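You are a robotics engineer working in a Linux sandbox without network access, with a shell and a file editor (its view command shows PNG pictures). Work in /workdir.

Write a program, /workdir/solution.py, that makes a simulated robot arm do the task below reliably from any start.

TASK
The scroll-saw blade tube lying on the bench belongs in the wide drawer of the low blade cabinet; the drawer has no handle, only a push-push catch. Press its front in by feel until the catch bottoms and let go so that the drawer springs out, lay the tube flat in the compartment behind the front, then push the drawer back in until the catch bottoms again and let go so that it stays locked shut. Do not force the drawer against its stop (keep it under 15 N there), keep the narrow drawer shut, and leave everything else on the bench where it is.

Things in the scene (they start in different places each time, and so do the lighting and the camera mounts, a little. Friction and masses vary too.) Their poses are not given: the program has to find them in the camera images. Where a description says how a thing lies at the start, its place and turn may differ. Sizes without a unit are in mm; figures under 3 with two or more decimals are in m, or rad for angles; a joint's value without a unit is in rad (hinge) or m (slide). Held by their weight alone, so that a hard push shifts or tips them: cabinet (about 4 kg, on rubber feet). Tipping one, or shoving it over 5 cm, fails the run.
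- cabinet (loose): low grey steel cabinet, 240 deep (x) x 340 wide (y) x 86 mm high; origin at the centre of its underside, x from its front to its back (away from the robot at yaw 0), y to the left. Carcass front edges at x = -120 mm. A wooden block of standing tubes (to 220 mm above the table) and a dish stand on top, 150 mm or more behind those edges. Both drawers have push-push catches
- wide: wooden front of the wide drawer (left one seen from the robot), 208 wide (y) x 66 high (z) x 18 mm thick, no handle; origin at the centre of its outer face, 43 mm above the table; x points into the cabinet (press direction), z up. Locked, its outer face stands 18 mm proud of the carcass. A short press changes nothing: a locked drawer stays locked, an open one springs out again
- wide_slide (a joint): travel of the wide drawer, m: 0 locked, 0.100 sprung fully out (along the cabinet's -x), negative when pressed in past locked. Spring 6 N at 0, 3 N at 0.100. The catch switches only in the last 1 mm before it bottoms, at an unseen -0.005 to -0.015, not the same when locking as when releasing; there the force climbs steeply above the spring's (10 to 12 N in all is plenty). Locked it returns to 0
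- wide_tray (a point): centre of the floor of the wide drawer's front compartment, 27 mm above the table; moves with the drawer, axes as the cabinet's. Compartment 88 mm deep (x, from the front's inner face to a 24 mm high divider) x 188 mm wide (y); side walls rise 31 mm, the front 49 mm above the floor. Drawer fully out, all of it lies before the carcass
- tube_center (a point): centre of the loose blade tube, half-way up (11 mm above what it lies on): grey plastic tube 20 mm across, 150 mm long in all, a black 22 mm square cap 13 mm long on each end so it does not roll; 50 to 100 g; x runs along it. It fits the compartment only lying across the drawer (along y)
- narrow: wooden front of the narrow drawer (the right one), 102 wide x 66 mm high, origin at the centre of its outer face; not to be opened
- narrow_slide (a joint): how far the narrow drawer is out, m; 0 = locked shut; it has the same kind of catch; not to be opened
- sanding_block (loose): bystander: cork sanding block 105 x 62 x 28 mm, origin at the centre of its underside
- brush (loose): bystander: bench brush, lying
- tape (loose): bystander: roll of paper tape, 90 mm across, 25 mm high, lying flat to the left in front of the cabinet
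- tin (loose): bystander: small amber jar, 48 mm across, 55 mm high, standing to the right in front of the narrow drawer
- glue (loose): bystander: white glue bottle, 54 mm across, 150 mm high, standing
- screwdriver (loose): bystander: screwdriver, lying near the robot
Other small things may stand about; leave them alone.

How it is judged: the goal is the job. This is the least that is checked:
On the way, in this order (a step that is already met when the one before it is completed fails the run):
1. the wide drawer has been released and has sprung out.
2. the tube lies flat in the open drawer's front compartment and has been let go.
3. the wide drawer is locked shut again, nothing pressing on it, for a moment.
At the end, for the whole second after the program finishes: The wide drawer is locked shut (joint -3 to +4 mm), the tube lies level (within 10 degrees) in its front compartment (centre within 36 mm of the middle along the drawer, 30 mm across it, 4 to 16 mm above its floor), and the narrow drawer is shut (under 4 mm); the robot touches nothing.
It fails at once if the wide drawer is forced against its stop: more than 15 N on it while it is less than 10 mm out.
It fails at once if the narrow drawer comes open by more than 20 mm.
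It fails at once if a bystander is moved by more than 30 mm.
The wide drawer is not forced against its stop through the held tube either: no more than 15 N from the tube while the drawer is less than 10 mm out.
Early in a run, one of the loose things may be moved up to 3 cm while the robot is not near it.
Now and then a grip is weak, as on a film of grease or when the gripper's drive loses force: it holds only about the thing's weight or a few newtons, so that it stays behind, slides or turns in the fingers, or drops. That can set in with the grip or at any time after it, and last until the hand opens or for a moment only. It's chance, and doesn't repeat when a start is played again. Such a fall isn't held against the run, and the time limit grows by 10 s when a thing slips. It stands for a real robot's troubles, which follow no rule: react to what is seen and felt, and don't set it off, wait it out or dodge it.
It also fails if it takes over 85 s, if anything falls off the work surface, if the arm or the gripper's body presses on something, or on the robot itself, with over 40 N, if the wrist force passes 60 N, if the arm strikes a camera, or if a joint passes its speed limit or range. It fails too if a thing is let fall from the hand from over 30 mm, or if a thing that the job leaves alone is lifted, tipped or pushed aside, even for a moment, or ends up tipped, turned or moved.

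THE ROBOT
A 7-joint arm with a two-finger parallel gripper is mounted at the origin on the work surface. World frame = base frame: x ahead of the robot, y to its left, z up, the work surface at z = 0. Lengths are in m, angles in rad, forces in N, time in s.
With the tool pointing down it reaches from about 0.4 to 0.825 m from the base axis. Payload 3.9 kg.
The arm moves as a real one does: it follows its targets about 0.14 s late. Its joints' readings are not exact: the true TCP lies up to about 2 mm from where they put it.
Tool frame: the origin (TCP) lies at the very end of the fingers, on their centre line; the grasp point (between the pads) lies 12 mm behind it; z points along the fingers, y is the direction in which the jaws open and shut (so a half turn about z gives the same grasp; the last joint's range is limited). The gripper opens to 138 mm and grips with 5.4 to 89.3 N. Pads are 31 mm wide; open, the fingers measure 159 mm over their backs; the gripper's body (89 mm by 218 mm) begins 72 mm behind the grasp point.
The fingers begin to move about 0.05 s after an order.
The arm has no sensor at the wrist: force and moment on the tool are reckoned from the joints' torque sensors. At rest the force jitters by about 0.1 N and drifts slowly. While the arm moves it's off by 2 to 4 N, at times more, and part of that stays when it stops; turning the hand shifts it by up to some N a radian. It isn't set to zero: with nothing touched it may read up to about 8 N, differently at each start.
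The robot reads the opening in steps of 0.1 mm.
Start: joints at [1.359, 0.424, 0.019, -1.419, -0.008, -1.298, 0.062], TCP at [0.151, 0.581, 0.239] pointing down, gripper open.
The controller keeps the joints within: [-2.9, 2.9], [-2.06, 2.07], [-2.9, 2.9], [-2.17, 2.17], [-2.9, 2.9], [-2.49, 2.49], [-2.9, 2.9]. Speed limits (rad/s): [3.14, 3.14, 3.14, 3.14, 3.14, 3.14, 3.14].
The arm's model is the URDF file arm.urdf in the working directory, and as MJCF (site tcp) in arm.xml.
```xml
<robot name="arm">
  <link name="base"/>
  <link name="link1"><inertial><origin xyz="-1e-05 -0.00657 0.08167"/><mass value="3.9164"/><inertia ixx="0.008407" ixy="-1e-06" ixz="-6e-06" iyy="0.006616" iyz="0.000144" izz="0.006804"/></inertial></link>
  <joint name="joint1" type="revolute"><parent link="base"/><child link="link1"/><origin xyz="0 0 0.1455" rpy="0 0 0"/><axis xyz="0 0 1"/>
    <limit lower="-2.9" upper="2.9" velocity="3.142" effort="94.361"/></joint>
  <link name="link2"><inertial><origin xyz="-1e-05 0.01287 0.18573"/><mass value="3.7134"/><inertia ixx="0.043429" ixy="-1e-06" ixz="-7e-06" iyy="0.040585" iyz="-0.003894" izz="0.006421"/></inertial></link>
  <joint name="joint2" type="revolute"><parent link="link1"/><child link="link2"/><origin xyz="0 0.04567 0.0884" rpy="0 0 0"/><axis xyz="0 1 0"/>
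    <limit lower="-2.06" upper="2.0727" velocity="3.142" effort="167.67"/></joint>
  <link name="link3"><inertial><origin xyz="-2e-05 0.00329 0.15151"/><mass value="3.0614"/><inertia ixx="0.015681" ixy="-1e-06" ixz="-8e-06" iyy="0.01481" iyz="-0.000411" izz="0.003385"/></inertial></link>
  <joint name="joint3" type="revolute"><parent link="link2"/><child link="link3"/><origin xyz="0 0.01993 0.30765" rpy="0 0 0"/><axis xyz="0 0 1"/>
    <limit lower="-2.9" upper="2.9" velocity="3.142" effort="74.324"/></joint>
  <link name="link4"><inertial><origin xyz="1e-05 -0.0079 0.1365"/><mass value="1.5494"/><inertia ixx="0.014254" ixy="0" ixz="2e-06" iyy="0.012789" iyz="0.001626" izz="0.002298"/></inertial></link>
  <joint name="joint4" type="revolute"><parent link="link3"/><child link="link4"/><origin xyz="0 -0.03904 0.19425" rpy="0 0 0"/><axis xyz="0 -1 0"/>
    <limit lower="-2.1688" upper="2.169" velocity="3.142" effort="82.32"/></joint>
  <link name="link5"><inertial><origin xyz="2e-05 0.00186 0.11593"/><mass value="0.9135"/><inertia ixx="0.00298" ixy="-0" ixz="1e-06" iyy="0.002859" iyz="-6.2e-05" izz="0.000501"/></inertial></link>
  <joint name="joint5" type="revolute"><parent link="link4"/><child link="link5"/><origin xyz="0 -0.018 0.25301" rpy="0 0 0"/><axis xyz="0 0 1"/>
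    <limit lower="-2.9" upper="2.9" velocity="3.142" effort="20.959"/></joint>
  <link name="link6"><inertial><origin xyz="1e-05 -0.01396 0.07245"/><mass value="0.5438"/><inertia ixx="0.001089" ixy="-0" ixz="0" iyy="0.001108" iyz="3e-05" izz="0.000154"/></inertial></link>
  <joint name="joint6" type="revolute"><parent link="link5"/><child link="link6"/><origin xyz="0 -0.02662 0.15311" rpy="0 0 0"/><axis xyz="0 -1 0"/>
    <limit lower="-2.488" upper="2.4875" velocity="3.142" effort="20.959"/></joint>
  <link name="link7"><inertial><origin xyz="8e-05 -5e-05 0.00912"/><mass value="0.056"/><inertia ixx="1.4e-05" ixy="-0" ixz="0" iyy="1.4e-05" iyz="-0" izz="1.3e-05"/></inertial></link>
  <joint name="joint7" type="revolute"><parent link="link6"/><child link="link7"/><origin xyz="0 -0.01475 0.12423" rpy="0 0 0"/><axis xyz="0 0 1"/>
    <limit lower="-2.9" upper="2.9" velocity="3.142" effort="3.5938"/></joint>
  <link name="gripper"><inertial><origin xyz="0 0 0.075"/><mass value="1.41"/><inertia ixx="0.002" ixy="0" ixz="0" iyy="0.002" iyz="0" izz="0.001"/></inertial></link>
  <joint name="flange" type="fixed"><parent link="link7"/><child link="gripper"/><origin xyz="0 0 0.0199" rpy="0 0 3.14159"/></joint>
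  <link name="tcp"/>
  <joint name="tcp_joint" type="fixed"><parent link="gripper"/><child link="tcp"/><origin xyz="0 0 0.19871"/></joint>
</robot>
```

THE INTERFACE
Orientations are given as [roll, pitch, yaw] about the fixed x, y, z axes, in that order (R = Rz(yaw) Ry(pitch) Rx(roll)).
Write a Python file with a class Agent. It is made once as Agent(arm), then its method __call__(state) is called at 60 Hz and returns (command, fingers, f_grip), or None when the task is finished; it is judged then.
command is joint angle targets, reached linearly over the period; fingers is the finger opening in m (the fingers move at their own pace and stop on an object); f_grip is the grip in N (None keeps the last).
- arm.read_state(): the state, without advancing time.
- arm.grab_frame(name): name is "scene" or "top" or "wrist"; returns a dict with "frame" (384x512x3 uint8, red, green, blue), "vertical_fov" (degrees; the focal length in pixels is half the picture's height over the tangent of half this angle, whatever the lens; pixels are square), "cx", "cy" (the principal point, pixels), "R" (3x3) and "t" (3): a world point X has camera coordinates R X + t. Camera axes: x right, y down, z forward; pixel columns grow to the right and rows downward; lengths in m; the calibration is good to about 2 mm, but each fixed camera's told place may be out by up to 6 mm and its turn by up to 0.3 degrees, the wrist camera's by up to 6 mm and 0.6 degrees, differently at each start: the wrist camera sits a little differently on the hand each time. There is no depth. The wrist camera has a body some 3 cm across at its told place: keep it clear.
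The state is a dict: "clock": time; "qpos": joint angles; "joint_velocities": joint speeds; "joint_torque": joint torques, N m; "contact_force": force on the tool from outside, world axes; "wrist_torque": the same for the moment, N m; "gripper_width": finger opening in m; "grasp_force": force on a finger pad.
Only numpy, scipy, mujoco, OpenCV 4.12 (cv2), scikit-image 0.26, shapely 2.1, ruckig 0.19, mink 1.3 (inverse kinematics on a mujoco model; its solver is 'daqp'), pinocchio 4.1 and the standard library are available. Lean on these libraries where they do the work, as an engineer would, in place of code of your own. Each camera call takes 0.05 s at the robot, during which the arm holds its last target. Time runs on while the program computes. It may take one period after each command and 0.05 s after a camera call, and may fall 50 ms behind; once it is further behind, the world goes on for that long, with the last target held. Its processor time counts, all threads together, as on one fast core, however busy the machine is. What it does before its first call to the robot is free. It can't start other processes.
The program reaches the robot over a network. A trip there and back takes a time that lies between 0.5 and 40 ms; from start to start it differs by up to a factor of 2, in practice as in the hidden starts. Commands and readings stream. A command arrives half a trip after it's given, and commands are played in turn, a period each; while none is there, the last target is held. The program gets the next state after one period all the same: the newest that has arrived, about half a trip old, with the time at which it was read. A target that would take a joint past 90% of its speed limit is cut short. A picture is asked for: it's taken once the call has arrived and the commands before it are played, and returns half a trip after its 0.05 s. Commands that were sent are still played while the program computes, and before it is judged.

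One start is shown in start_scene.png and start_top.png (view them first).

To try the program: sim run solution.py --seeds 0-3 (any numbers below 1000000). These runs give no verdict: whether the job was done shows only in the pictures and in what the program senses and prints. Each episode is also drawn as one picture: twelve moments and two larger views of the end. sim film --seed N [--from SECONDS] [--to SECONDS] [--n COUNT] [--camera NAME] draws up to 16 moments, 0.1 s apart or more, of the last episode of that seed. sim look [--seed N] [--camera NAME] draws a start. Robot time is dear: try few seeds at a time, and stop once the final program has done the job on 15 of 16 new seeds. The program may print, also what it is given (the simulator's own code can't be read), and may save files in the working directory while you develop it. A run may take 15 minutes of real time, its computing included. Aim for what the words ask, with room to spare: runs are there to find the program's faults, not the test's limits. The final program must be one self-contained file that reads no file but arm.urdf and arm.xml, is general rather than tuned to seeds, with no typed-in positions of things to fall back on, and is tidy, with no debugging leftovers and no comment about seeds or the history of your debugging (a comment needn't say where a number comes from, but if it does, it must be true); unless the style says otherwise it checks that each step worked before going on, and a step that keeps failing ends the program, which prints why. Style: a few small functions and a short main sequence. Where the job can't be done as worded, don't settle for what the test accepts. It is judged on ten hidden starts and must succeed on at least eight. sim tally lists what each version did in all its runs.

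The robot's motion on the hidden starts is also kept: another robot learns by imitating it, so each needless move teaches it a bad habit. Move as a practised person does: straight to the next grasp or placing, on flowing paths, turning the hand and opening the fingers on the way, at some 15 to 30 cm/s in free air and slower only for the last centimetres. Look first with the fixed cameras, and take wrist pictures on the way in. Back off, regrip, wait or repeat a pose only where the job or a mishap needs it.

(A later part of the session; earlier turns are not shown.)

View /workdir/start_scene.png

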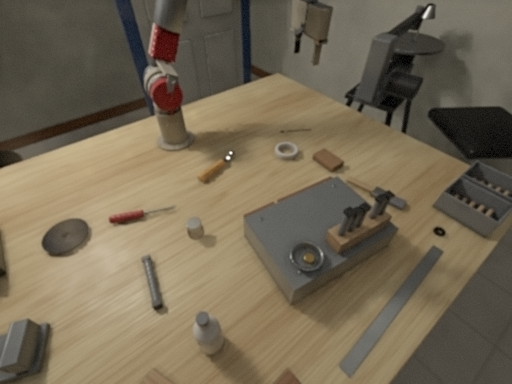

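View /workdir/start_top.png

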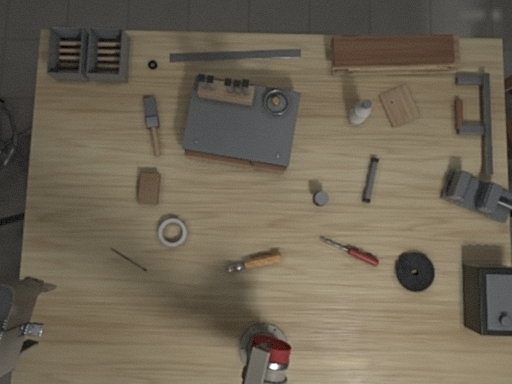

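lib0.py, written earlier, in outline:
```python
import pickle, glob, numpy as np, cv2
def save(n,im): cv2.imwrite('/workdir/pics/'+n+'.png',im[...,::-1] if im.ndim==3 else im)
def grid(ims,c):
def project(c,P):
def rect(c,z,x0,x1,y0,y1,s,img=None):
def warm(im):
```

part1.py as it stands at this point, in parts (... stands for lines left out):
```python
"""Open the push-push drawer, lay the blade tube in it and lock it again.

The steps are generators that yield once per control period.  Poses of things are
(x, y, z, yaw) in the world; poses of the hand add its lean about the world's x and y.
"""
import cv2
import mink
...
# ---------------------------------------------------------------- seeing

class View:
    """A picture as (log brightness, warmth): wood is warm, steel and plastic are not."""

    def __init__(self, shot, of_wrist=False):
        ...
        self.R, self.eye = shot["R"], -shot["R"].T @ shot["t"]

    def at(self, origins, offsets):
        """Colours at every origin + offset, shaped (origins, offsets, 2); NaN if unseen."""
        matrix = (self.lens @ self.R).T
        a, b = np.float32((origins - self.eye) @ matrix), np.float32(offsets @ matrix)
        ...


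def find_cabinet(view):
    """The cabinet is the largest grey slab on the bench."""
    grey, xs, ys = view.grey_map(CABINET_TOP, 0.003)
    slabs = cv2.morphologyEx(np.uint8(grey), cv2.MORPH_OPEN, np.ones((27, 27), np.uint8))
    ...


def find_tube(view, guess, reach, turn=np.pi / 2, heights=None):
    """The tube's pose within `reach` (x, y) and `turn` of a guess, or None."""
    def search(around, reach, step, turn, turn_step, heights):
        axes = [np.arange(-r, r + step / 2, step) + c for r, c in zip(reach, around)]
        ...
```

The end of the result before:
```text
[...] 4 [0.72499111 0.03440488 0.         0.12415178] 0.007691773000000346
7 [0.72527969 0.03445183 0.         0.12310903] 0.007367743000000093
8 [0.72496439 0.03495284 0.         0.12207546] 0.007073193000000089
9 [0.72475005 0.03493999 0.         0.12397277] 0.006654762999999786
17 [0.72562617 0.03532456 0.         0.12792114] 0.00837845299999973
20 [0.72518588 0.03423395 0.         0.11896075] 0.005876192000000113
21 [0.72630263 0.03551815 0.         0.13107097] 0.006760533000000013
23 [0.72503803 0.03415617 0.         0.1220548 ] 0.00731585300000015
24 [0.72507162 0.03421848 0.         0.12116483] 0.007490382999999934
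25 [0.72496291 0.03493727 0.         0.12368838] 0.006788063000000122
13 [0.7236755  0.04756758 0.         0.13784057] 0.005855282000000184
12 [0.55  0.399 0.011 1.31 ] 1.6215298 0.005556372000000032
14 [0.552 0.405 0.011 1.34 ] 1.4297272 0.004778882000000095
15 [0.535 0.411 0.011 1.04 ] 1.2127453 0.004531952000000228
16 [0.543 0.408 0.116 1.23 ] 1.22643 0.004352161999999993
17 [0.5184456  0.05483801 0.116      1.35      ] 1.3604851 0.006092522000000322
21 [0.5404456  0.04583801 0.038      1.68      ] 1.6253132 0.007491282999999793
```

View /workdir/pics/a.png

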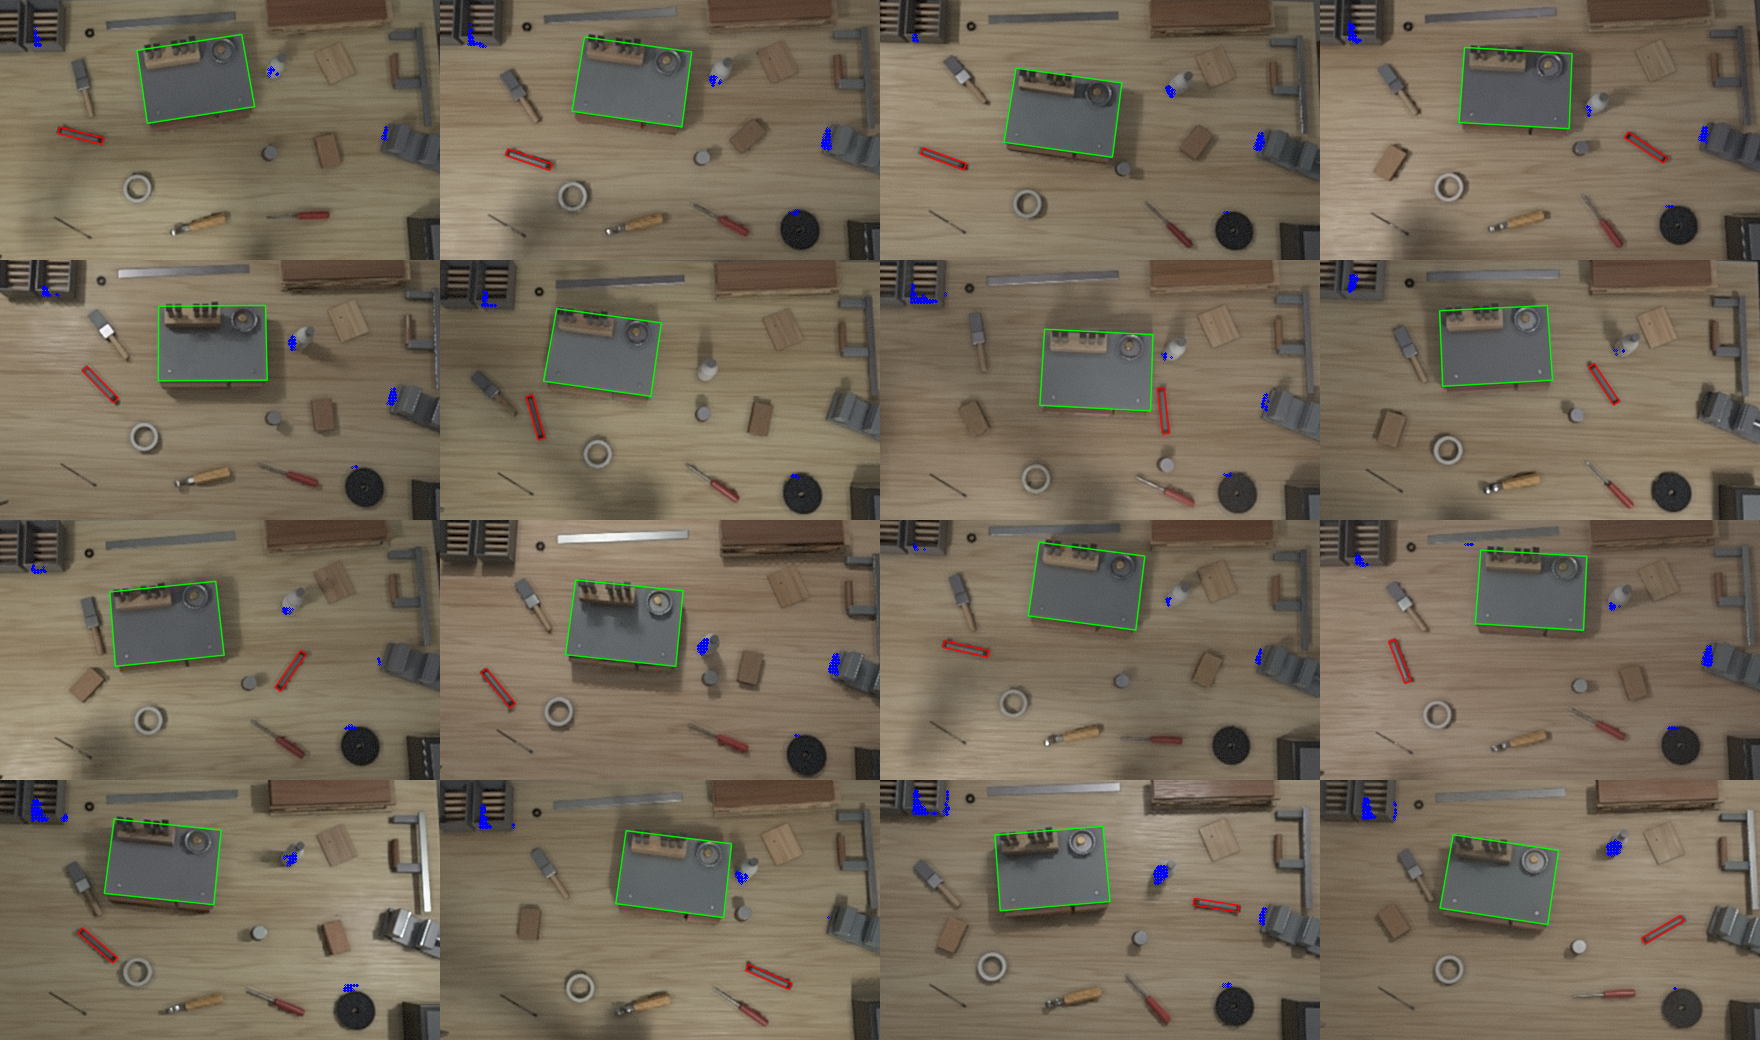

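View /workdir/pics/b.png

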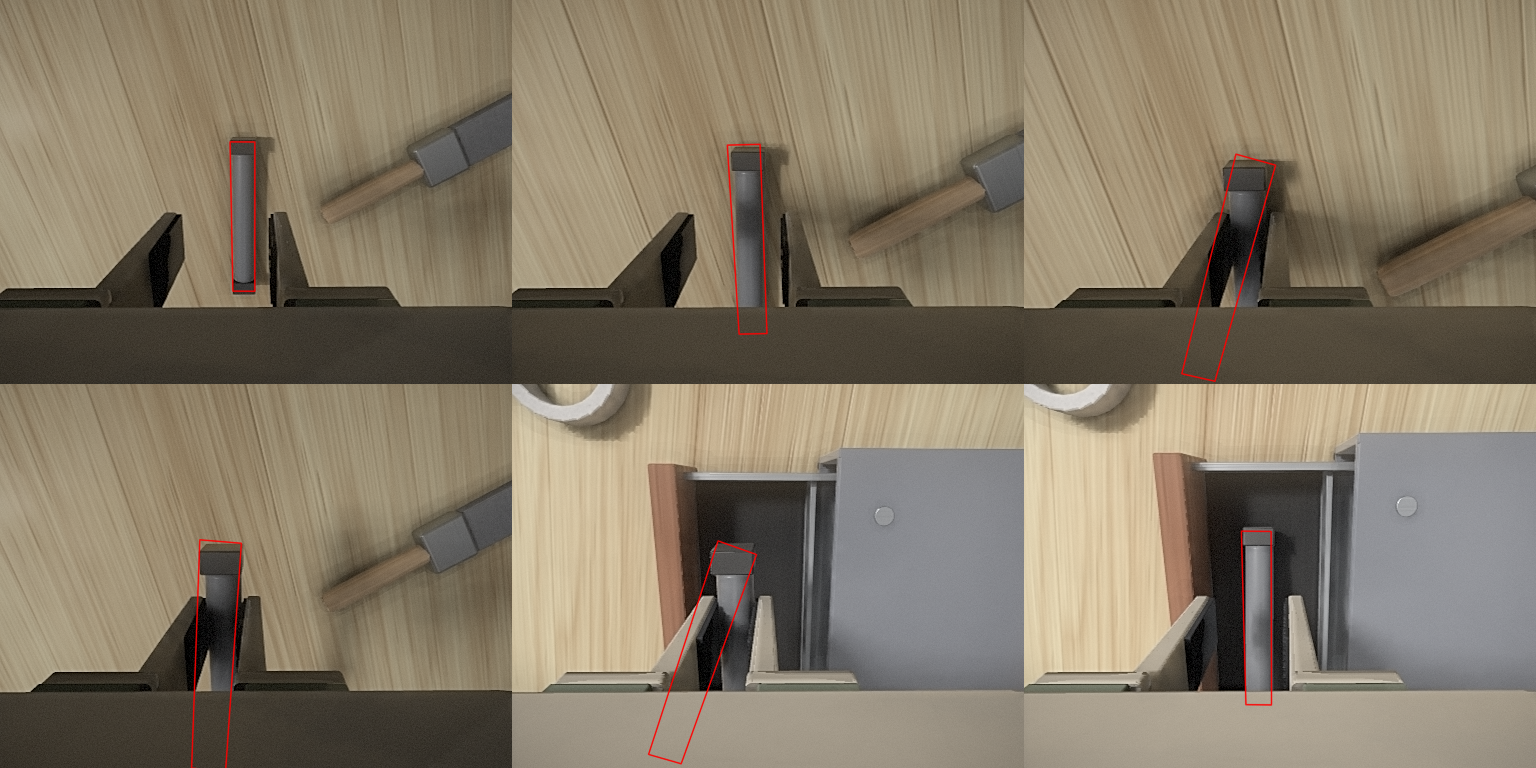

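```bash
cd /workdir; cat > solution.py <<'E'
"""Open the push-push drawer, lay the blade tube in it and lock it again.

The steps are generators that yield once per control period.  The pose of a thing is
(x, y, z, yaw) in the world; that of the hand adds its lean about the world's x and y.
"""
import cv2
import mink
import mujoco
import numpy as np
import ruckig
import shapely
from scipy.ndimage import maximum_filter1d
from scipy.optimize import least_squares
from scipy.spatial.transform import Rotation

DT = 1 / 60

# The cabinet and its wide drawer, in the cabinet's frame.
HALF_DEPTH, HALF_WIDTH, CABINET_TOP, RACK_X = 0.120, 0.170, 0.086, 0.030
FRONT_X, TRAVEL, DRAWER_Y = -0.138, 0.100, 0.056
TRAY_X, TRAY_FLOOR, TRAY_HALF = -0.176, 0.027, (0.044, 0.094)
TUBE_RADIUS, TUBE_HALF = 0.011, 0.075

# The hand.
FINGER, BODY_HALF = 0.0105, (0.045, 0.109)
JAWS_TO_PICK, JAWS_TO_RELEASE, GRIP = 0.046, 0.036, 30.0
TIP_CLEARANCE = 0.005                     # fingertips above what the tube lies on
PRESS_Z, CLEAR_Z, CARRY_Z, LOOK_Z = 0.055, 0.098, 0.115, 0.175
PRESS_LEAN = 0.08                         # the fingertip leads, clear of the carcass
CONTACT_X = FRONT_X - FINGER              # the TCP as the finger meets the locked front
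BOTTOMED = 10.3                           # N on the front
TRIES = 4


class StepFailed(Exception):
    pass


def to_world(pose, points):
    return Rotation.from_euler("z", pose[3]).apply(np.array(points, float)) + pose[:3]


def to_local(pose, points):
    return Rotation.from_euler("z", -pose[3]).apply(points - pose[:3])


def raised(pose, z):
    return np.r_[pose[:2], z, pose[3:]]


# ---------------------------------------------------------------- seeing

class View:
    """A picture as (log brightness, warmth): wood is warm, steel and plastic are not."""

    def __init__(self, shot):
        rgb = cv2.GaussianBlur(shot["frame"].astype(np.float32), (3, 3), 0.8)
        light = rgb[..., 0] + rgb[..., 1] + rgb[..., 2] + 30
        self.colour = np.dstack([np.log(light), 6 * (rgb[..., 0] - rgb[..., 2]) / light])
        self.focal = len(rgb) / 2 / np.tan(np.radians(shot["vertical_fov"]) / 2)
        self.lens = np.array([[self.focal, 0, shot["cx"]], [0, self.focal, shot["cy"]], [0, 0, 1]])
        self.R, self.eye = shot["R"], -shot["R"].T @ shot["t"]

    def at(self, origins, offsets):
        """Colours at every origin + offset, shaped (origins, offsets, 2); NaN if unseen."""
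        matrix = (self.lens @ self.R).T
        a, b = np.float32((origins - self.eye) @ matrix), np.float32(offsets @ matrix)
        u, v, w = (a[:, None, i] + b[:, i] for i in range(3))
        return cv2.remap(self.colour, u / w, v / w, cv2.INTER_LINEAR, borderValue=(np.nan,) * 2)

    def warmth(self, xs, ys, z):
        """Warmth over a level grid, shaped (xs, ys)."""
        return self.at(np.outer(xs, [1, 0, 0]) + [0, 0, z], np.outer(ys, [0, 1, 0]))[..., 1]


BENCH_X, BENCH_Y = np.arange(0.25, 0.95, 0.004), np.arange(-0.6, 0.6, 0.004)


def not_wood(view, z, share):
    warmth = view.warmth(BENCH_X, BENCH_Y, z)
    return warmth < share * np.nanmedian(warmth)


def find_cabinet(view):
    """The cabinet is the largest grey slab on the bench."""
    grey = np.uint8(not_wood(view, CABINET_TOP, 0.45))
    slabs = cv2.morphologyEx(grey, cv2.MORPH_OPEN, np.ones((19, 19), np.uint8))
    outlines = cv2.findContours(slabs, cv2.RETR_EXTERNAL, cv2.CHAIN_APPROX_NONE)[0]
    if not outlines:
        return None
    col, row = max(outlines, key=cv2.contourArea)[:, 0].T
    centre, _, degrees = cv2.minAreaRect(np.float32(np.c_[BENCH_X[row], BENCH_Y[col]]))
    return fit_cabinet(view, np.r_[centre, 0, np.radians((degrees + 45) % 90 - 45)])


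def edge_points(view, cabinet, start, end, outward):
    """Where the cabinet's plain top ends, scanning outward across an expected edge."""
    line = to_world(cabinet, np.linspace(start, end, 30))
    pixel = np.linalg.norm(line[15] - view.eye) / view.focal
    steps = np.arange(-0.05 - 14 * pixel, 0.05, pixel)
    offsets = np.outer(steps, to_world(cabinet, outward) - cabinet[:3])
    colour = view.at(line, offsets)
    change = np.nan_to_num(np.linalg.norm(colour[:, 2:] - colour[:, :-2], axis=2))
    before = maximum_filter1d(change, 11, axis=1, origin=5)
    edge = (change[:, 14:] - 2 * before[:, 10:-4] > 0.1) & (colour[:, 10:-6, 1] < 0.3)
    peaks = [k + np.argmax(row[k:k + 3]) + 1 for k, row in zip(edge.argmax(1) + 14, change)]
    return (line + offsets[peaks])[edge.any(1)]


def fit_cabinet(view, guess):
    """The cabinet's pose from the front and side edges of its top, or None."""
    x, y, z = HALF_DEPTH, HALF_WIDTH, CABINET_TOP
    front = edge_points(view, guess, (-x, -0.15, z), (-x, 0.15, z), (-1, 0, 0))
    sides = np.vstack([edge_points(view, guess, (-0.1, s * y, z), (0.02, s * y, z), (0, s, 0))
                       for s in (1, -1)])
    if min(len(front), len(sides)) < 5:
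        return None

    def misses(p):
        pose = np.insert(p, 2, 0)
        return to_local(pose, front)[:, 0] + x, abs(to_local(pose, sides)[:, 1]) - y

    fit = guess[[0, 1, 3]]
    for loss in ("soft_l1", "cauchy"):
        fit = least_squares(lambda p: np.concatenate(misses(p)), fit, loss=loss, f_scale=0.001,
                            max_nfev=20).x
    return np.insert(fit, 2, 0) if all(np.median(abs(m)) < 0.003 for m in misses(fit)) else None


def find_tall_things(views, cabinet):
    """Spots beside the cabinet where a column 10 cm high is not wood in any of the views."""
    masks = [not_wood(view, z, 0.7) for view in views for z in (0.03, 0.055, 0.08, 0.1)]
    rows, cols = np.nonzero(np.all(masks, axis=0))
    spots = np.c_[BENCH_X[rows], BENCH_Y[cols], np.zeros(len(rows))]
    beside = abs(to_local(cabinet, spots)[:, :2]) > (HALF_DEPTH + 0.015, HALF_WIDTH + 0.015)
    return spots[beside.any(1)]


def tube_scores(view, centres, yaw):
    """How much each place looks like the tube: a plain grey bar with darker end caps."""
    bar = [(s, w, 0) for w in (-14, -6, 6, 14) for s in (-50, -30, -10, 10, 30, 50)]
    ends = [(s * e, w, 8) for s in (56, 66, 71, 82) for e in (-1, 1) for w in (-4, 4)]
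    colour = view.at(centres, to_world(np.r_[0, 0, 0, yaw], bar + ends) / 1000)
    right, inner_right, inner_left, left = np.split(colour[:, :24], 4, axis=1)
    neck, cap, tip, beyond = np.split((colour[:, 24::2] + colour[:, 25::2]) / 2, 4, axis=1)
    body = (inner_left + inner_right) / 2

    def differ(a, b):
        return np.tanh(2 * np.hypot(a[..., 0] - b[..., 0], a[..., 1] - b[..., 1]))

    flanks = np.minimum(differ(left, inner_left), differ(right, inner_right))
    flanks -= np.clip(2 * body[..., 1] - 0.4, 0, 1)
    caps = np.tanh(3 * (neck - (cap + tip) / 2)[..., 0]) + 0.5 * differ(tip, beyond)
    caps -= np.clip(2 * neck[..., 1] - 0.6, 0, 1)
    uneven = np.minimum(abs(np.diff(body[..., 0])), 0.5)
    return (np.nan_to_num(flanks, nan=0.4).mean(1) + np.nan_to_num(caps, nan=0.3).mean(1)
            - np.nan_to_num(uneven).mean(1))


def best_tube(view, guess, reach, step, turn, turn_step):
    """(score, pose) of the best match on a grid of level poses about a guess."""
    xs, ys = (c + np.arange(-r, r + step / 2, step) for c, r in zip(guess, reach))
    rows, cols = np.nonzero(view.warmth(xs, ys, guess[2]) < 0.5)
    if not len(rows):
        return -np.inf, guess
    centres = np.c_[xs[rows], ys[cols], np.full(len(rows), guess[2])]
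    yaws = guess[3] + np.arange(-turn, turn + turn_step / 2, turn_step)
    scores = np.array([tube_scores(view, centres, yaw) for yaw in yaws])
    i, j = np.unravel_index(scores.argmax(), scores.shape)
    return scores[i, j], np.r_[centres[j], yaws[i]]


def find_tube(view, guess, reach, turn=np.pi / 2, heights=None):
    """The tube's pose within `reach` (x, y) and `turn` of a guess, or None."""
    found = []
    for z in heights or [guess[2]]:
        _, rough = best_tube(view, raised(guess, z), reach, 0.004, turn, 0.09)
        found.append(best_tube(view, rough, (0.004, 0.004), 0.001, min(turn, 0.06), 0.02))
    score, pose = max(found, key=lambda match: match[0])
    return pose if score > 0.85 else None


# ---------------------------------------------------------------- moving

class Hand:
    """Moves the TCP in straight, jerk-limited strokes; overlapping them rounds the corners."""

    def __init__(self):
        self.model = mujoco.MjModel.from_xml_path("arm.xml")
        self.measured, self.commanded = mink.Configuration(self.model), mink.Configuration(self.model)
        self.reach = mink.FrameTask("tcp", "site", position_cost=1.0, orientation_cost=0.03)
        self.elbow = mink.PostureTask(self.model, cost=[0, 0, 0.01, 0, 0, 0, 0])
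        self.elbow.set_target(np.zeros(7))
        self.limits = [mink.ConfigurationLimit(self.model, gain=0.1, min_distance_from_limits=0.04)]
        self.goal, self.strokes, self.jaws, self.force_zero = None, [], 0.0, None

    def sense(self, state):
        self.measured.update(state["qpos"])
        tcp = self.measured.get_transform_frame_to_world("tcp", "site")
        self.position, self.rotation = tcp.translation(), tcp.rotation().as_matrix()
        self.width = state["gripper_width"]
        self.touch = 2 * state["grasp_force"]     # a load on one finger alone reads as half
        if self.goal is None:
            self.commanded.update(state["qpos"])
            self.goal = np.r_[self.position, tcp.rotation().compute_yaw_radians(), 0, 0]
            self.force_zero = np.array(state["contact_force"])
        self.force = state["contact_force"] - self.force_zero

    def tare(self):
        """Let the force's zero follow the reading; for use while nothing is touched."""
        self.force_zero += 0.05 * self.force

    def command(self):
        self.strokes = [(t + DT, path, way) for t, path, way in self.strokes if t + DT < path.duration]
        pose = self.goal - sum(way * path.at_time(t)[0][0] for t, path, way in self.strokes)
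        turn = Rotation.from_rotvec([*pose[4:], 0]) * Rotation.from_euler("xz", [np.pi, pose[3]])
        self.reach.set_target(mink.SE3(np.r_[turn.as_quat(scalar_first=True), pose[:3]]))
        for _ in range(2):
            velocity = mink.solve_ik(self.commanded, [self.reach, self.elbow], DT, "daqp",
                                     damping=1e-4, limits=self.limits)
            self.commanded.integrate_inplace(velocity, DT)
        return self.commanded.q, self.jaws, GRIP

    def start(self, goal, speed):
        """Add a stroke from the last goal to a new one; its path counts the length left."""
        way = goal - self.goal
        length = max(np.linalg.norm(way[:3]), 0.2 * abs(way[3:]).max(), 1e-6)
        wanted, path = ruckig.InputParameter(1), ruckig.Trajectory(1)
        wanted.current_position, wanted.target_position = [length], [0]
        wanted.max_velocity, wanted.max_acceleration, wanted.max_jerk = [speed], [0.6], [5.0]
        ruckig.Ruckig(1).calculate(wanted, path)
        self.strokes.append((0.0, path, way / length))
        self.goal = np.array(goal)

    def move(self, goal, speed=0.28, blend=0.0, unless=lambda: False):
        """Go until `blend` short of the goal (True), or halt as soon as `unless()` (False)."""
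        self.start(goal, speed)
        while any(path.at_time(t)[0][0] > blend for t, path, _ in self.strokes):
            yield
            if unless():
                self.halt()
                return False
        return True

    def halt(self):
        self.goal -= sum(way * path.at_time(t)[0][0] for t, path, way in self.strokes)
        self.strokes = []

    def wait(self, seconds, until=lambda: False):
        for _ in range(round(seconds / DT)):
            if until():
                break
            yield

    def lower(self, goal, unless):
        """Descend, slowly at the end; False if stopped well short by a load or `unless()`."""
        def stopped():
            blocked = self.force[2] > 12
            if not blocked and self.position[2] > goal[2] + 0.04:
                self.tare()
            return blocked or unless()

        if ((yield from self.move(raised(goal, goal[2] + 0.018), 0.22, 0.004, stopped))
                and (yield from self.move(goal, 0.05, 0, stopped))):
            yield from self.wait(0.2, lambda: self.position[2] < goal[2] + 0.001 or stopped())
        else:
            self.goal[2] = max(self.goal[2], self.position[2])
        return self.position[2] < goal[2] + 0.012


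# ---------------------------------------------------------------- the job

class Agent:
    def __init__(self, arm):
        self.arm, self.hand = arm, Hand()
        self.camera_error = np.zeros(3)           # of the wrist camera's place, in its axes
        self.steps = self.job()

    def __call__(self, state):
        self.hand.sense(state)
        try:
            next(self.steps)
        except StopIteration:
            return None
        except StepFailed as why:
            print("Gave up:", why)
            return None
        return self.hand.command()

    def job(self):
        tube = self.survey()
        yield from self.open_drawer()
        yield from self.stow_tube(tube)
        yield from self.lock_drawer()

    # -- looking

    def survey(self):
        """Find the cabinet, tall things and the tube with the fixed cameras."""
        top, scene = (View(self.arm.grab_frame(name)) for name in ("top", "scene"))
        wrist = self.look()
        self.tcp_in_camera = wrist.R @ (self.hand.position - wrist.eye)
        self.cabinet, tube = find_cabinet(top), self.search_bench(top)
        if self.cabinet is None or tube is None:
            raise StepFailed("the top camera does not show both the cabinet and the tube")
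        rack = to_world(self.cabinet, np.linspace((RACK_X, -0.15, 0), (RACK_X, 0.15, 0), 16))
        self.tall = np.vstack([find_tall_things([top, scene], self.cabinet), rack])
        return tube

    def search_bench(self, view):
        return find_tube(view, np.r_[0.52, 0, TUBE_RADIUS, 0], (0.24, 0.6))

    def look(self):
        view = View(self.arm.grab_frame("wrist"))
        view.colour[len(view.colour) * 3 // 4:] = np.nan      # the gripper's body
        view.eye = view.eye + view.R.T @ self.camera_error
        return view

    def sight_cabinet(self):
        """Update the cabinet's pose from the wrist camera, and return the picture."""
        for _ in range(TRIES):
            view = self.look()
            cabinet = fit_cabinet(view, self.cabinet)
            if cabinet is not None:
                self.cabinet = cabinet
                return view
            yield from self.hand.wait(0.25)
        raise StepFailed("the wrist camera does not show the cabinet's edges")

    # -- the drawer

    def at_drawer(self, x, z, y=DRAWER_Y, lean=0.0):
        """A hand pose in the cabinet's frame, the jaws in line with the drawer's travel."""
        yaw = self.cabinet[3]
        return np.r_[to_world(self.cabinet, (x, y, z)), yaw + np.pi / 2,
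                     lean * np.sin(yaw), -lean * np.cos(yaw)]

    def depth(self):
        """How far the finger is past the place of the locked front."""
        return to_local(self.cabinet, self.hand.position)[0] - CONTACT_X

    def inward(self):
        return np.array([np.cos(self.cabinet[3]), np.sin(self.cabinet[3]), 0])

    def load(self):
        """The push on the front: the finger's reading, backed by the rougher wrist force."""
        return max(self.hand.touch, -self.hand.force @ self.inward() - 3.5)

    def press(self, bottomed):
        """Creep in until the catch bottoms; return the depth at first touch."""
        hand, touched, speed = self.hand, None, 0.0
        for _ in range(round(8 / DT)):
            load = self.load()
            if load > bottomed and not hand.strokes:
                return touched
            if touched is None and hand.touch > 0.5:
                touched = self.depth()
            if touched is None:
                hand.tare()
                speed = min(speed + 0.2 * DT, 0.025)
            else:
                speed = np.interp(load, (7.6, 8.6), (0.012, 0.0025))
                # The loaded arm drags the finger down the front: give way to that friction.
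                hand.goal[2] += 0.0007 * np.clip(hand.force[2], -8, 8) * DT
            hand.goal[:3] += speed * DT * self.inward()
            if self.depth() > 0.028:
                break
            yield
        yield from hand.move(self.at_drawer(CONTACT_X - 0.03, PRESS_Z, lean=PRESS_LEAN), 0.07)
        raise StepFailed("the catch was not felt to bottom")

    def let_go(self):
        """Draw back from the catch; True if the front follows the finger out."""
        self.hand.start(self.at_drawer(CONTACT_X - 0.028, PRESS_Z, lean=PRESS_LEAN), 0.07)
        yield from self.hand.wait(2, lambda: self.depth() < -0.007)
        follows = False
        for _ in range(5):
            follows |= self.hand.touch > 0.5
            yield
        return follows

    def open_drawer(self):
        hand = self.hand
        hand.jaws = 0.0
        yield from hand.move(self.at_drawer(CONTACT_X - 0.03, 0.14, lean=PRESS_LEAN), blend=0.008)
        yield from self.sight_cabinet()
        ready = self.at_drawer(CONTACT_X - 0.02, PRESS_Z, lean=PRESS_LEAN)
        if not (yield from hand.lower(ready, lambda: hand.touch > 1)):
            raise StepFailed("something is in the way in front of the drawer")
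        for attempt in range(TRIES):
            error = (yield from self.press(BOTTOMED + 0.5 * attempt)) or 0.0
            # Touch is more exact than sight: correct the cabinet and the camera by it.
            self.cabinet[:3] += error * self.inward()
            self.camera_error[0] += error
            if (yield from self.let_go()):
                yield from hand.move(raised(hand.goal, LOOK_Z), 0.2, LOOK_Z - CLEAR_Z)
                return
            yield from hand.wait(1, lambda: not hand.strokes)
        raise StepFailed("the drawer does not spring out")

    def lock_drawer(self):
        hand = self.hand
        hand.jaws = 0.0
        before = CONTACT_X - TRAVEL - 0.018
        yield from hand.move(self.at_drawer(before, max(hand.goal[2] - 0.05, CLEAR_Z)), blend=0.02)
        yield from hand.move(self.at_drawer(before, PRESS_Z), 0.2, 0.01, hand.tare)
        yield from hand.move(self.at_drawer(CONTACT_X - 0.002, PRESS_Z, lean=PRESS_LEAN), 0.12, 0.001,
                             lambda: self.depth() > -0.08 and self.load() > 13)
        for attempt in range(TRIES):
            yield from self.press(BOTTOMED + 0.5 * attempt)
            if not (yield from self.let_go()):
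                yield from hand.move(raised(hand.goal, CLEAR_Z), 0.2)
                return
            yield from hand.wait(1, lambda: not hand.strokes)
        raise StepFailed("the drawer does not stay locked")

    # -- the tube

    def support(self, point):
        """Height of the bench, the open drawer's floor or the cabinet's top under a point."""
        x, y, _ = to_local(self.cabinet, point[:3])
        if abs(x) < HALF_DEPTH and abs(y) < HALF_WIDTH:
            return CABINET_TOP
        in_drawer = FRONT_X - TRAVEL < x < 0 and abs(y - DRAWER_Y) < TRAY_HALF[1] + 0.01
        return TRAY_FLOOR if in_drawer else 0.0

    def is_stowed(self, tube):
        if tube is None or tube[2] > TRAY_FLOOR + TUBE_RADIUS + 0.005:
            return False
        ends = to_local(self.cabinet, to_world(tube, [(-TUBE_HALF, 0, 0), (TUBE_HALF, 0, 0)]))
        room = np.add(TRAY_HALF, (-0.007, 0.003))
        return bool(np.all(abs(ends[:, :2] - (TRAY_X, DRAWER_Y)) < room))

    def grasp_pose(self, tube):
        """Across the tube's middle, or beside it if the gripper's body needs the room."""
        yaws = tube[3] + np.pi * np.arange(-2, 3)
        yaws = yaws[abs(yaws - np.arctan2(tube[1], tube[0])) < 2.6]
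        pose = np.r_[tube[:3], min(yaws, key=lambda yaw: abs(yaw - self.hand.goal[3])), 0, 0]
        tall = to_local(pose, self.tall)[:, :2]

        def merit(shift):
            gaps = np.maximum(abs(tall - (shift, 0)) - BODY_HALF, 0)
            return min(np.linalg.norm(gaps, axis=1).min(), 0.03) - 0.3 * abs(shift)

        pose[:3] = to_world(pose, (max(np.linspace(-0.03, 0.03, 13), key=merit), 0, 0))
        return raised(pose, max(tube[2] - 0.015, self.support(tube) + TIP_CLEARANCE))

    def holding(self):
        return 0.016 < self.hand.width < 0.028

    def dropped(self):
        return not self.holding()

    def pick(self, tube):
        """Grasp the tube, looking again on the way in; True if it is between the fingers."""
        hand = self.hand
        hand.jaws = JAWS_TO_PICK
        yield from hand.move(raised(self.grasp_pose(tube), tube[2] + LOOK_Z - TUBE_RADIUS), blend=0.008)
        tube = find_tube(self.look(), tube, (0.052, 0.052), turn=0.36)
        if tube is None or not (yield from hand.lower(self.grasp_pose(tube), lambda: hand.touch > 1)):
            return False
        hand.jaws = 0.0
        yield from hand.wait(0.6, lambda: hand.touch > GRIP or hand.width < 0.016)
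        return self.holding()

    def carry(self, goal):
        """Lift the tube and bring it over a goal; False if it is lost on the way."""
        hand = self.hand
        way = shapely.LineString([hand.goal[:2], goal[:2]])
        crowded = way.distance(shapely.MultiPoint(self.tall[:, :2])) < 0.14
        z = LOOK_Z if crowded else max(CARRY_Z, hand.goal[2] + 0.03)
        return ((yield from hand.move(raised(hand.goal, z), 0.22, 0.035, self.dropped))
                and (yield from hand.move(raised(goal, z), 0.28, 0.008, self.dropped)))

    def release(self):
        self.hand.jaws = JAWS_TO_RELEASE
        yield from self.hand.wait(0.5, lambda: self.hand.width > JAWS_TO_RELEASE - 0.006)

    def place(self):
        """Lay the held tube in the drawer; True if it is then seen lying there."""
        hand, picked_at = self.hand, self.hand.goal.copy()
        if not (yield from self.carry(self.at_drawer(TRAY_X, CARRY_Z))):
            return False
        view = yield from self.sight_cabinet()
        floor = to_world(self.cabinet, np.linspace((-0.205, 0.135, 0.04), (-0.15, 0.135, 0.04), 9))
        if np.median(view.at(floor, np.zeros((1, 3)))[..., 1]) > 0.5:
            raise StepFailed("the drawer is not fully out")

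        tcp = view.eye + view.R.T @ self.tcp_in_camera
        centred = np.r_[tcp + (0, 0, TUBE_RADIUS - TIP_CLEARANCE), hand.goal[3]]
        held = find_tube(view, centred, (0.016, 0.044), turn=0)
        if held is not None:
            y = DRAWER_Y - to_local(centred, held[:3])[0]
            goal = self.at_drawer(TRAY_X, TRAY_FLOOR + TIP_CLEARANCE + 0.001, y)
            if (yield from hand.lower(goal, self.dropped)):
                yield from self.release()
                yield from hand.move(raised(hand.goal, CLEAR_Z), 0.2, 0.004)
                laid = self.at_drawer(TRAY_X, TRAY_FLOOR + TUBE_RADIUS)[:4]
                return self.is_stowed(find_tube(self.look(), laid, (0.032, 0.032), turn=0.27))

        # The tube has turned in the fingers or does not go in: put it down to grasp it anew.
        if self.holding() and (yield from self.carry(picked_at)):
            yield from hand.lower(picked_at, self.dropped)
        return False

    def recover(self):
        """Rise and find where the tube has ended up, on the bench or higher."""
        hand = self.hand
        hand.jaws = JAWS_TO_PICK if self.support(hand.goal) == 0 else JAWS_TO_RELEASE
        yield from hand.move(raised(hand.goal, LOOK_Z + 0.035), 0.22)
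        levels = [TUBE_RADIUS + z for z in (0, 0.014, TRAY_FLOOR, 0.042, 0.058, 0.072, CABINET_TOP)]
        tube = find_tube(self.look(), hand.goal[:4], (0.16, 0.16), heights=levels)
        if tube is None:
            tube = self.search_bench(View(self.arm.grab_frame("top")))
        if tube is None:
            raise StepFailed("the tube is lost from sight")
        return tube

    def stow_tube(self, tube):
        for _ in range(TRIES):
            if (yield from self.pick(tube)) and (yield from self.place()):
                return
            tube = yield from self.recover()
            if self.is_stowed(tube):
                return
        raise StepFailed("the tube could not be laid in the drawer")
E
cat > devtail.py <<'E'

# ======== development logging
import pickle, time, sys
_A=Agent; EV=[]; NOW=[0]
def ev(*a):
    s='%.2f '%NOW[0]+' '.join(str(np.round(x,4)) if isinstance(x,(np.ndarray,float,np.floating)) else str(x) for x in a); EV.append((NOW[0],str(a[0]))); print(s)
_bt=best_tube; _ft=find_tube; _fc=fit_cabinet; SC=[]; PICS=[]
def best_tube(v,g,r,step,*a):
    o=_bt(v,g,r,step,*a)
    if step<.002: SC.append(round(float(o[0]),2))
    return o
def find_tube(v,g,*a,**k):
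    SC.clear(); o=_ft(v,g,*a,**k); ev('tube',o,list(SC)); v.rec['tubes'].append((o,g,a,k)); return o
def fit_cabinet(v,g):
    o=_fc(v,g); ev('cab',o); v.rec['cab']=o; v.rec['cabguess']=g.copy(); return o
_V=View
class View(_V):
    def __init__(s,shot):
        _V.__init__(s,shot); s.rec=dict(shot=shot,t=NOW[0],tubes=[],cab=None,view=s); PICS.append(s.rec)
def wrap(n):
    f=getattr(_A,n)
    def g(s,*a,**k):
        EV.append((NOW[0],n)); s.tag=n; r=yield from f(s,*a,**k)
        if n in('press','let_go') or r is False: ev(n+'>',r)
        return r
    return g
class Agent(_A):
    log=[]; tag=''
    def __call__(s,st):
        NOW[0]=st['clock']; r=_A.__call__(s,st); h=s.hand
        if r is not None: r=inject(s,r)
        s.log.append(dict(t=st['clock'],F=h.force.copy(),touch=h.touch,w=h.width,p=h.position.copy(),q=st['qpos'],c=h.commanded.get_transform_frame_to_world('tcp','site').translation(),depth=s.depth() if getattr(s,'cabinet',None) is not None else 0,tag=s.tag))
        if r is None:
            for p in PICS: p['eye']=p.pop('view').eye
            L=s.log; pr=[l for l in L if l['depth']>-.01 and l['depth']<.03 and l['w']<.005 and l['p'][2]<.075 and l['touch']>0]
            if pr: print('peak touch %.1f  peak total %.1f  peak fz %.1f'%(max(l['touch'] for l in pr),max(np.linalg.norm([l['touch'],*l['F'][1:]]) for l in pr),max(abs(l['F'][2]) for l in pr)))
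            n=time.time_ns(); print('log',n); pickle.dump((L,PICS,EV,getattr(s,'tall',None)),open(f'data/r{n}.pkl','wb'))
        return r
for n in 'press let_go open_drawer lock_drawer pick carry place release recover'.split(): setattr(Agent,n,wrap(n))
def inject(s,r): return r
E
cat > v3.py <<'E'
import sys; from lib0 import *; from solution import to_world
def load(n): return pickle.load(open(glob.glob(f'data/r*{n}.pkl')[0] if n else sorted(glob.glob('data/r*.pkl'))[-1],'rb'))
def pics(P):
    ims=[]
    for r in P:
        c=dict(r['shot']); c['t']=-c['R']@r['eye']; im=c['frame'].copy()
        pl=lambda pose,pts,col: cv2.polylines(im,[(project(c,to_world(pose,pts))*16).astype('i4')],True,col,1,cv2.LINE_AA,4)
        if r['cab'] is not None: pl(r['cab'],[(-.12,-.17,.086),(-.12,.17,.086),(.12,.17,.086),(.12,-.17,.086)],(0,255,0))
        for t in r['tubes']:
            if t[0] is not None: pl(t[0],[(-.075,-.011,0),(-.075,.011,0),(.075,.011,0),(.075,-.011,0)],(255,0,0))
        cv2.putText(im,'%.1f'%r['t'],(5,15),0,.5,(255,255,0)); ims.append(im)
    return ims
if __name__=='__main__':
    L,P,EV,tall=load(sys.argv[1] if len(sys.argv)>1 else '')
    A=lambda k:np.array([l[k] for l in L]); t=A('t')
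    save('a',grid(pics(P[:1]+P[3:]),3))
    sp=lambda p:np.linalg.norm(np.gradient(p,axis=0),axis=1)/np.maximum(np.gradient(t),1e-3)
    save('b',plot(t,[('F,touch',np.clip(np.c_[A('F'),A('touch')],-15,15)),('p',A('p')),('speed',np.c_[sp(A('p')),sp(A('c'))]),('depth',np.clip(A('depth')*1e3,-40,20)),('z,w',np.clip(np.c_[A('p')[:,2],A('c')[:,2],A('w')]*1e3,0,130)),('q',A('q'))],W=1900,marks=EV))
E
cat solution.py devtail.py > dev.py; sim run dev.py --seeds 1; python v3.py
```

View /workdir/pics/a.png

View /workdir/pics/b.png

```text
seed 1: ran (23.97 s, 0.18 s of it while the program computed)
  peaks (forces smoothed over 0.04 s; joint_speed as a share of its limit): {'wrist_N': 10.98, 'joint_speed': 0.25}
  printed:
    0.00 cab [0.724  0.047  0.     0.1341]
    0.00 tube [0.56   0.43   0.011  1.3092] [1.87]
    3.03 cab [0.7242 0.0349 0.     0.1231]
    7.38 press> 0.006
    8.12 let_go> True
    10.24 tube [0.556  0.401  0.011  1.2892] [2.09]
    14.34 cab [0.7312 0.0358 0.     0.1239]
    14.34 tube [0.5522 0.0907 0.1242 1.6939] [1.27]
    16.44 tube [0.5486 0.0716 0.038  1.7147] [1.72]
    21.20 press> -0.0196
    21.98 let_go> False
    peak touch 10.5  peak total 11.6  peak fz 5.9
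    log 1799221697362896453
seed 1 drawn, picture: /workdir/pics/film_18_1.png
1 run
```

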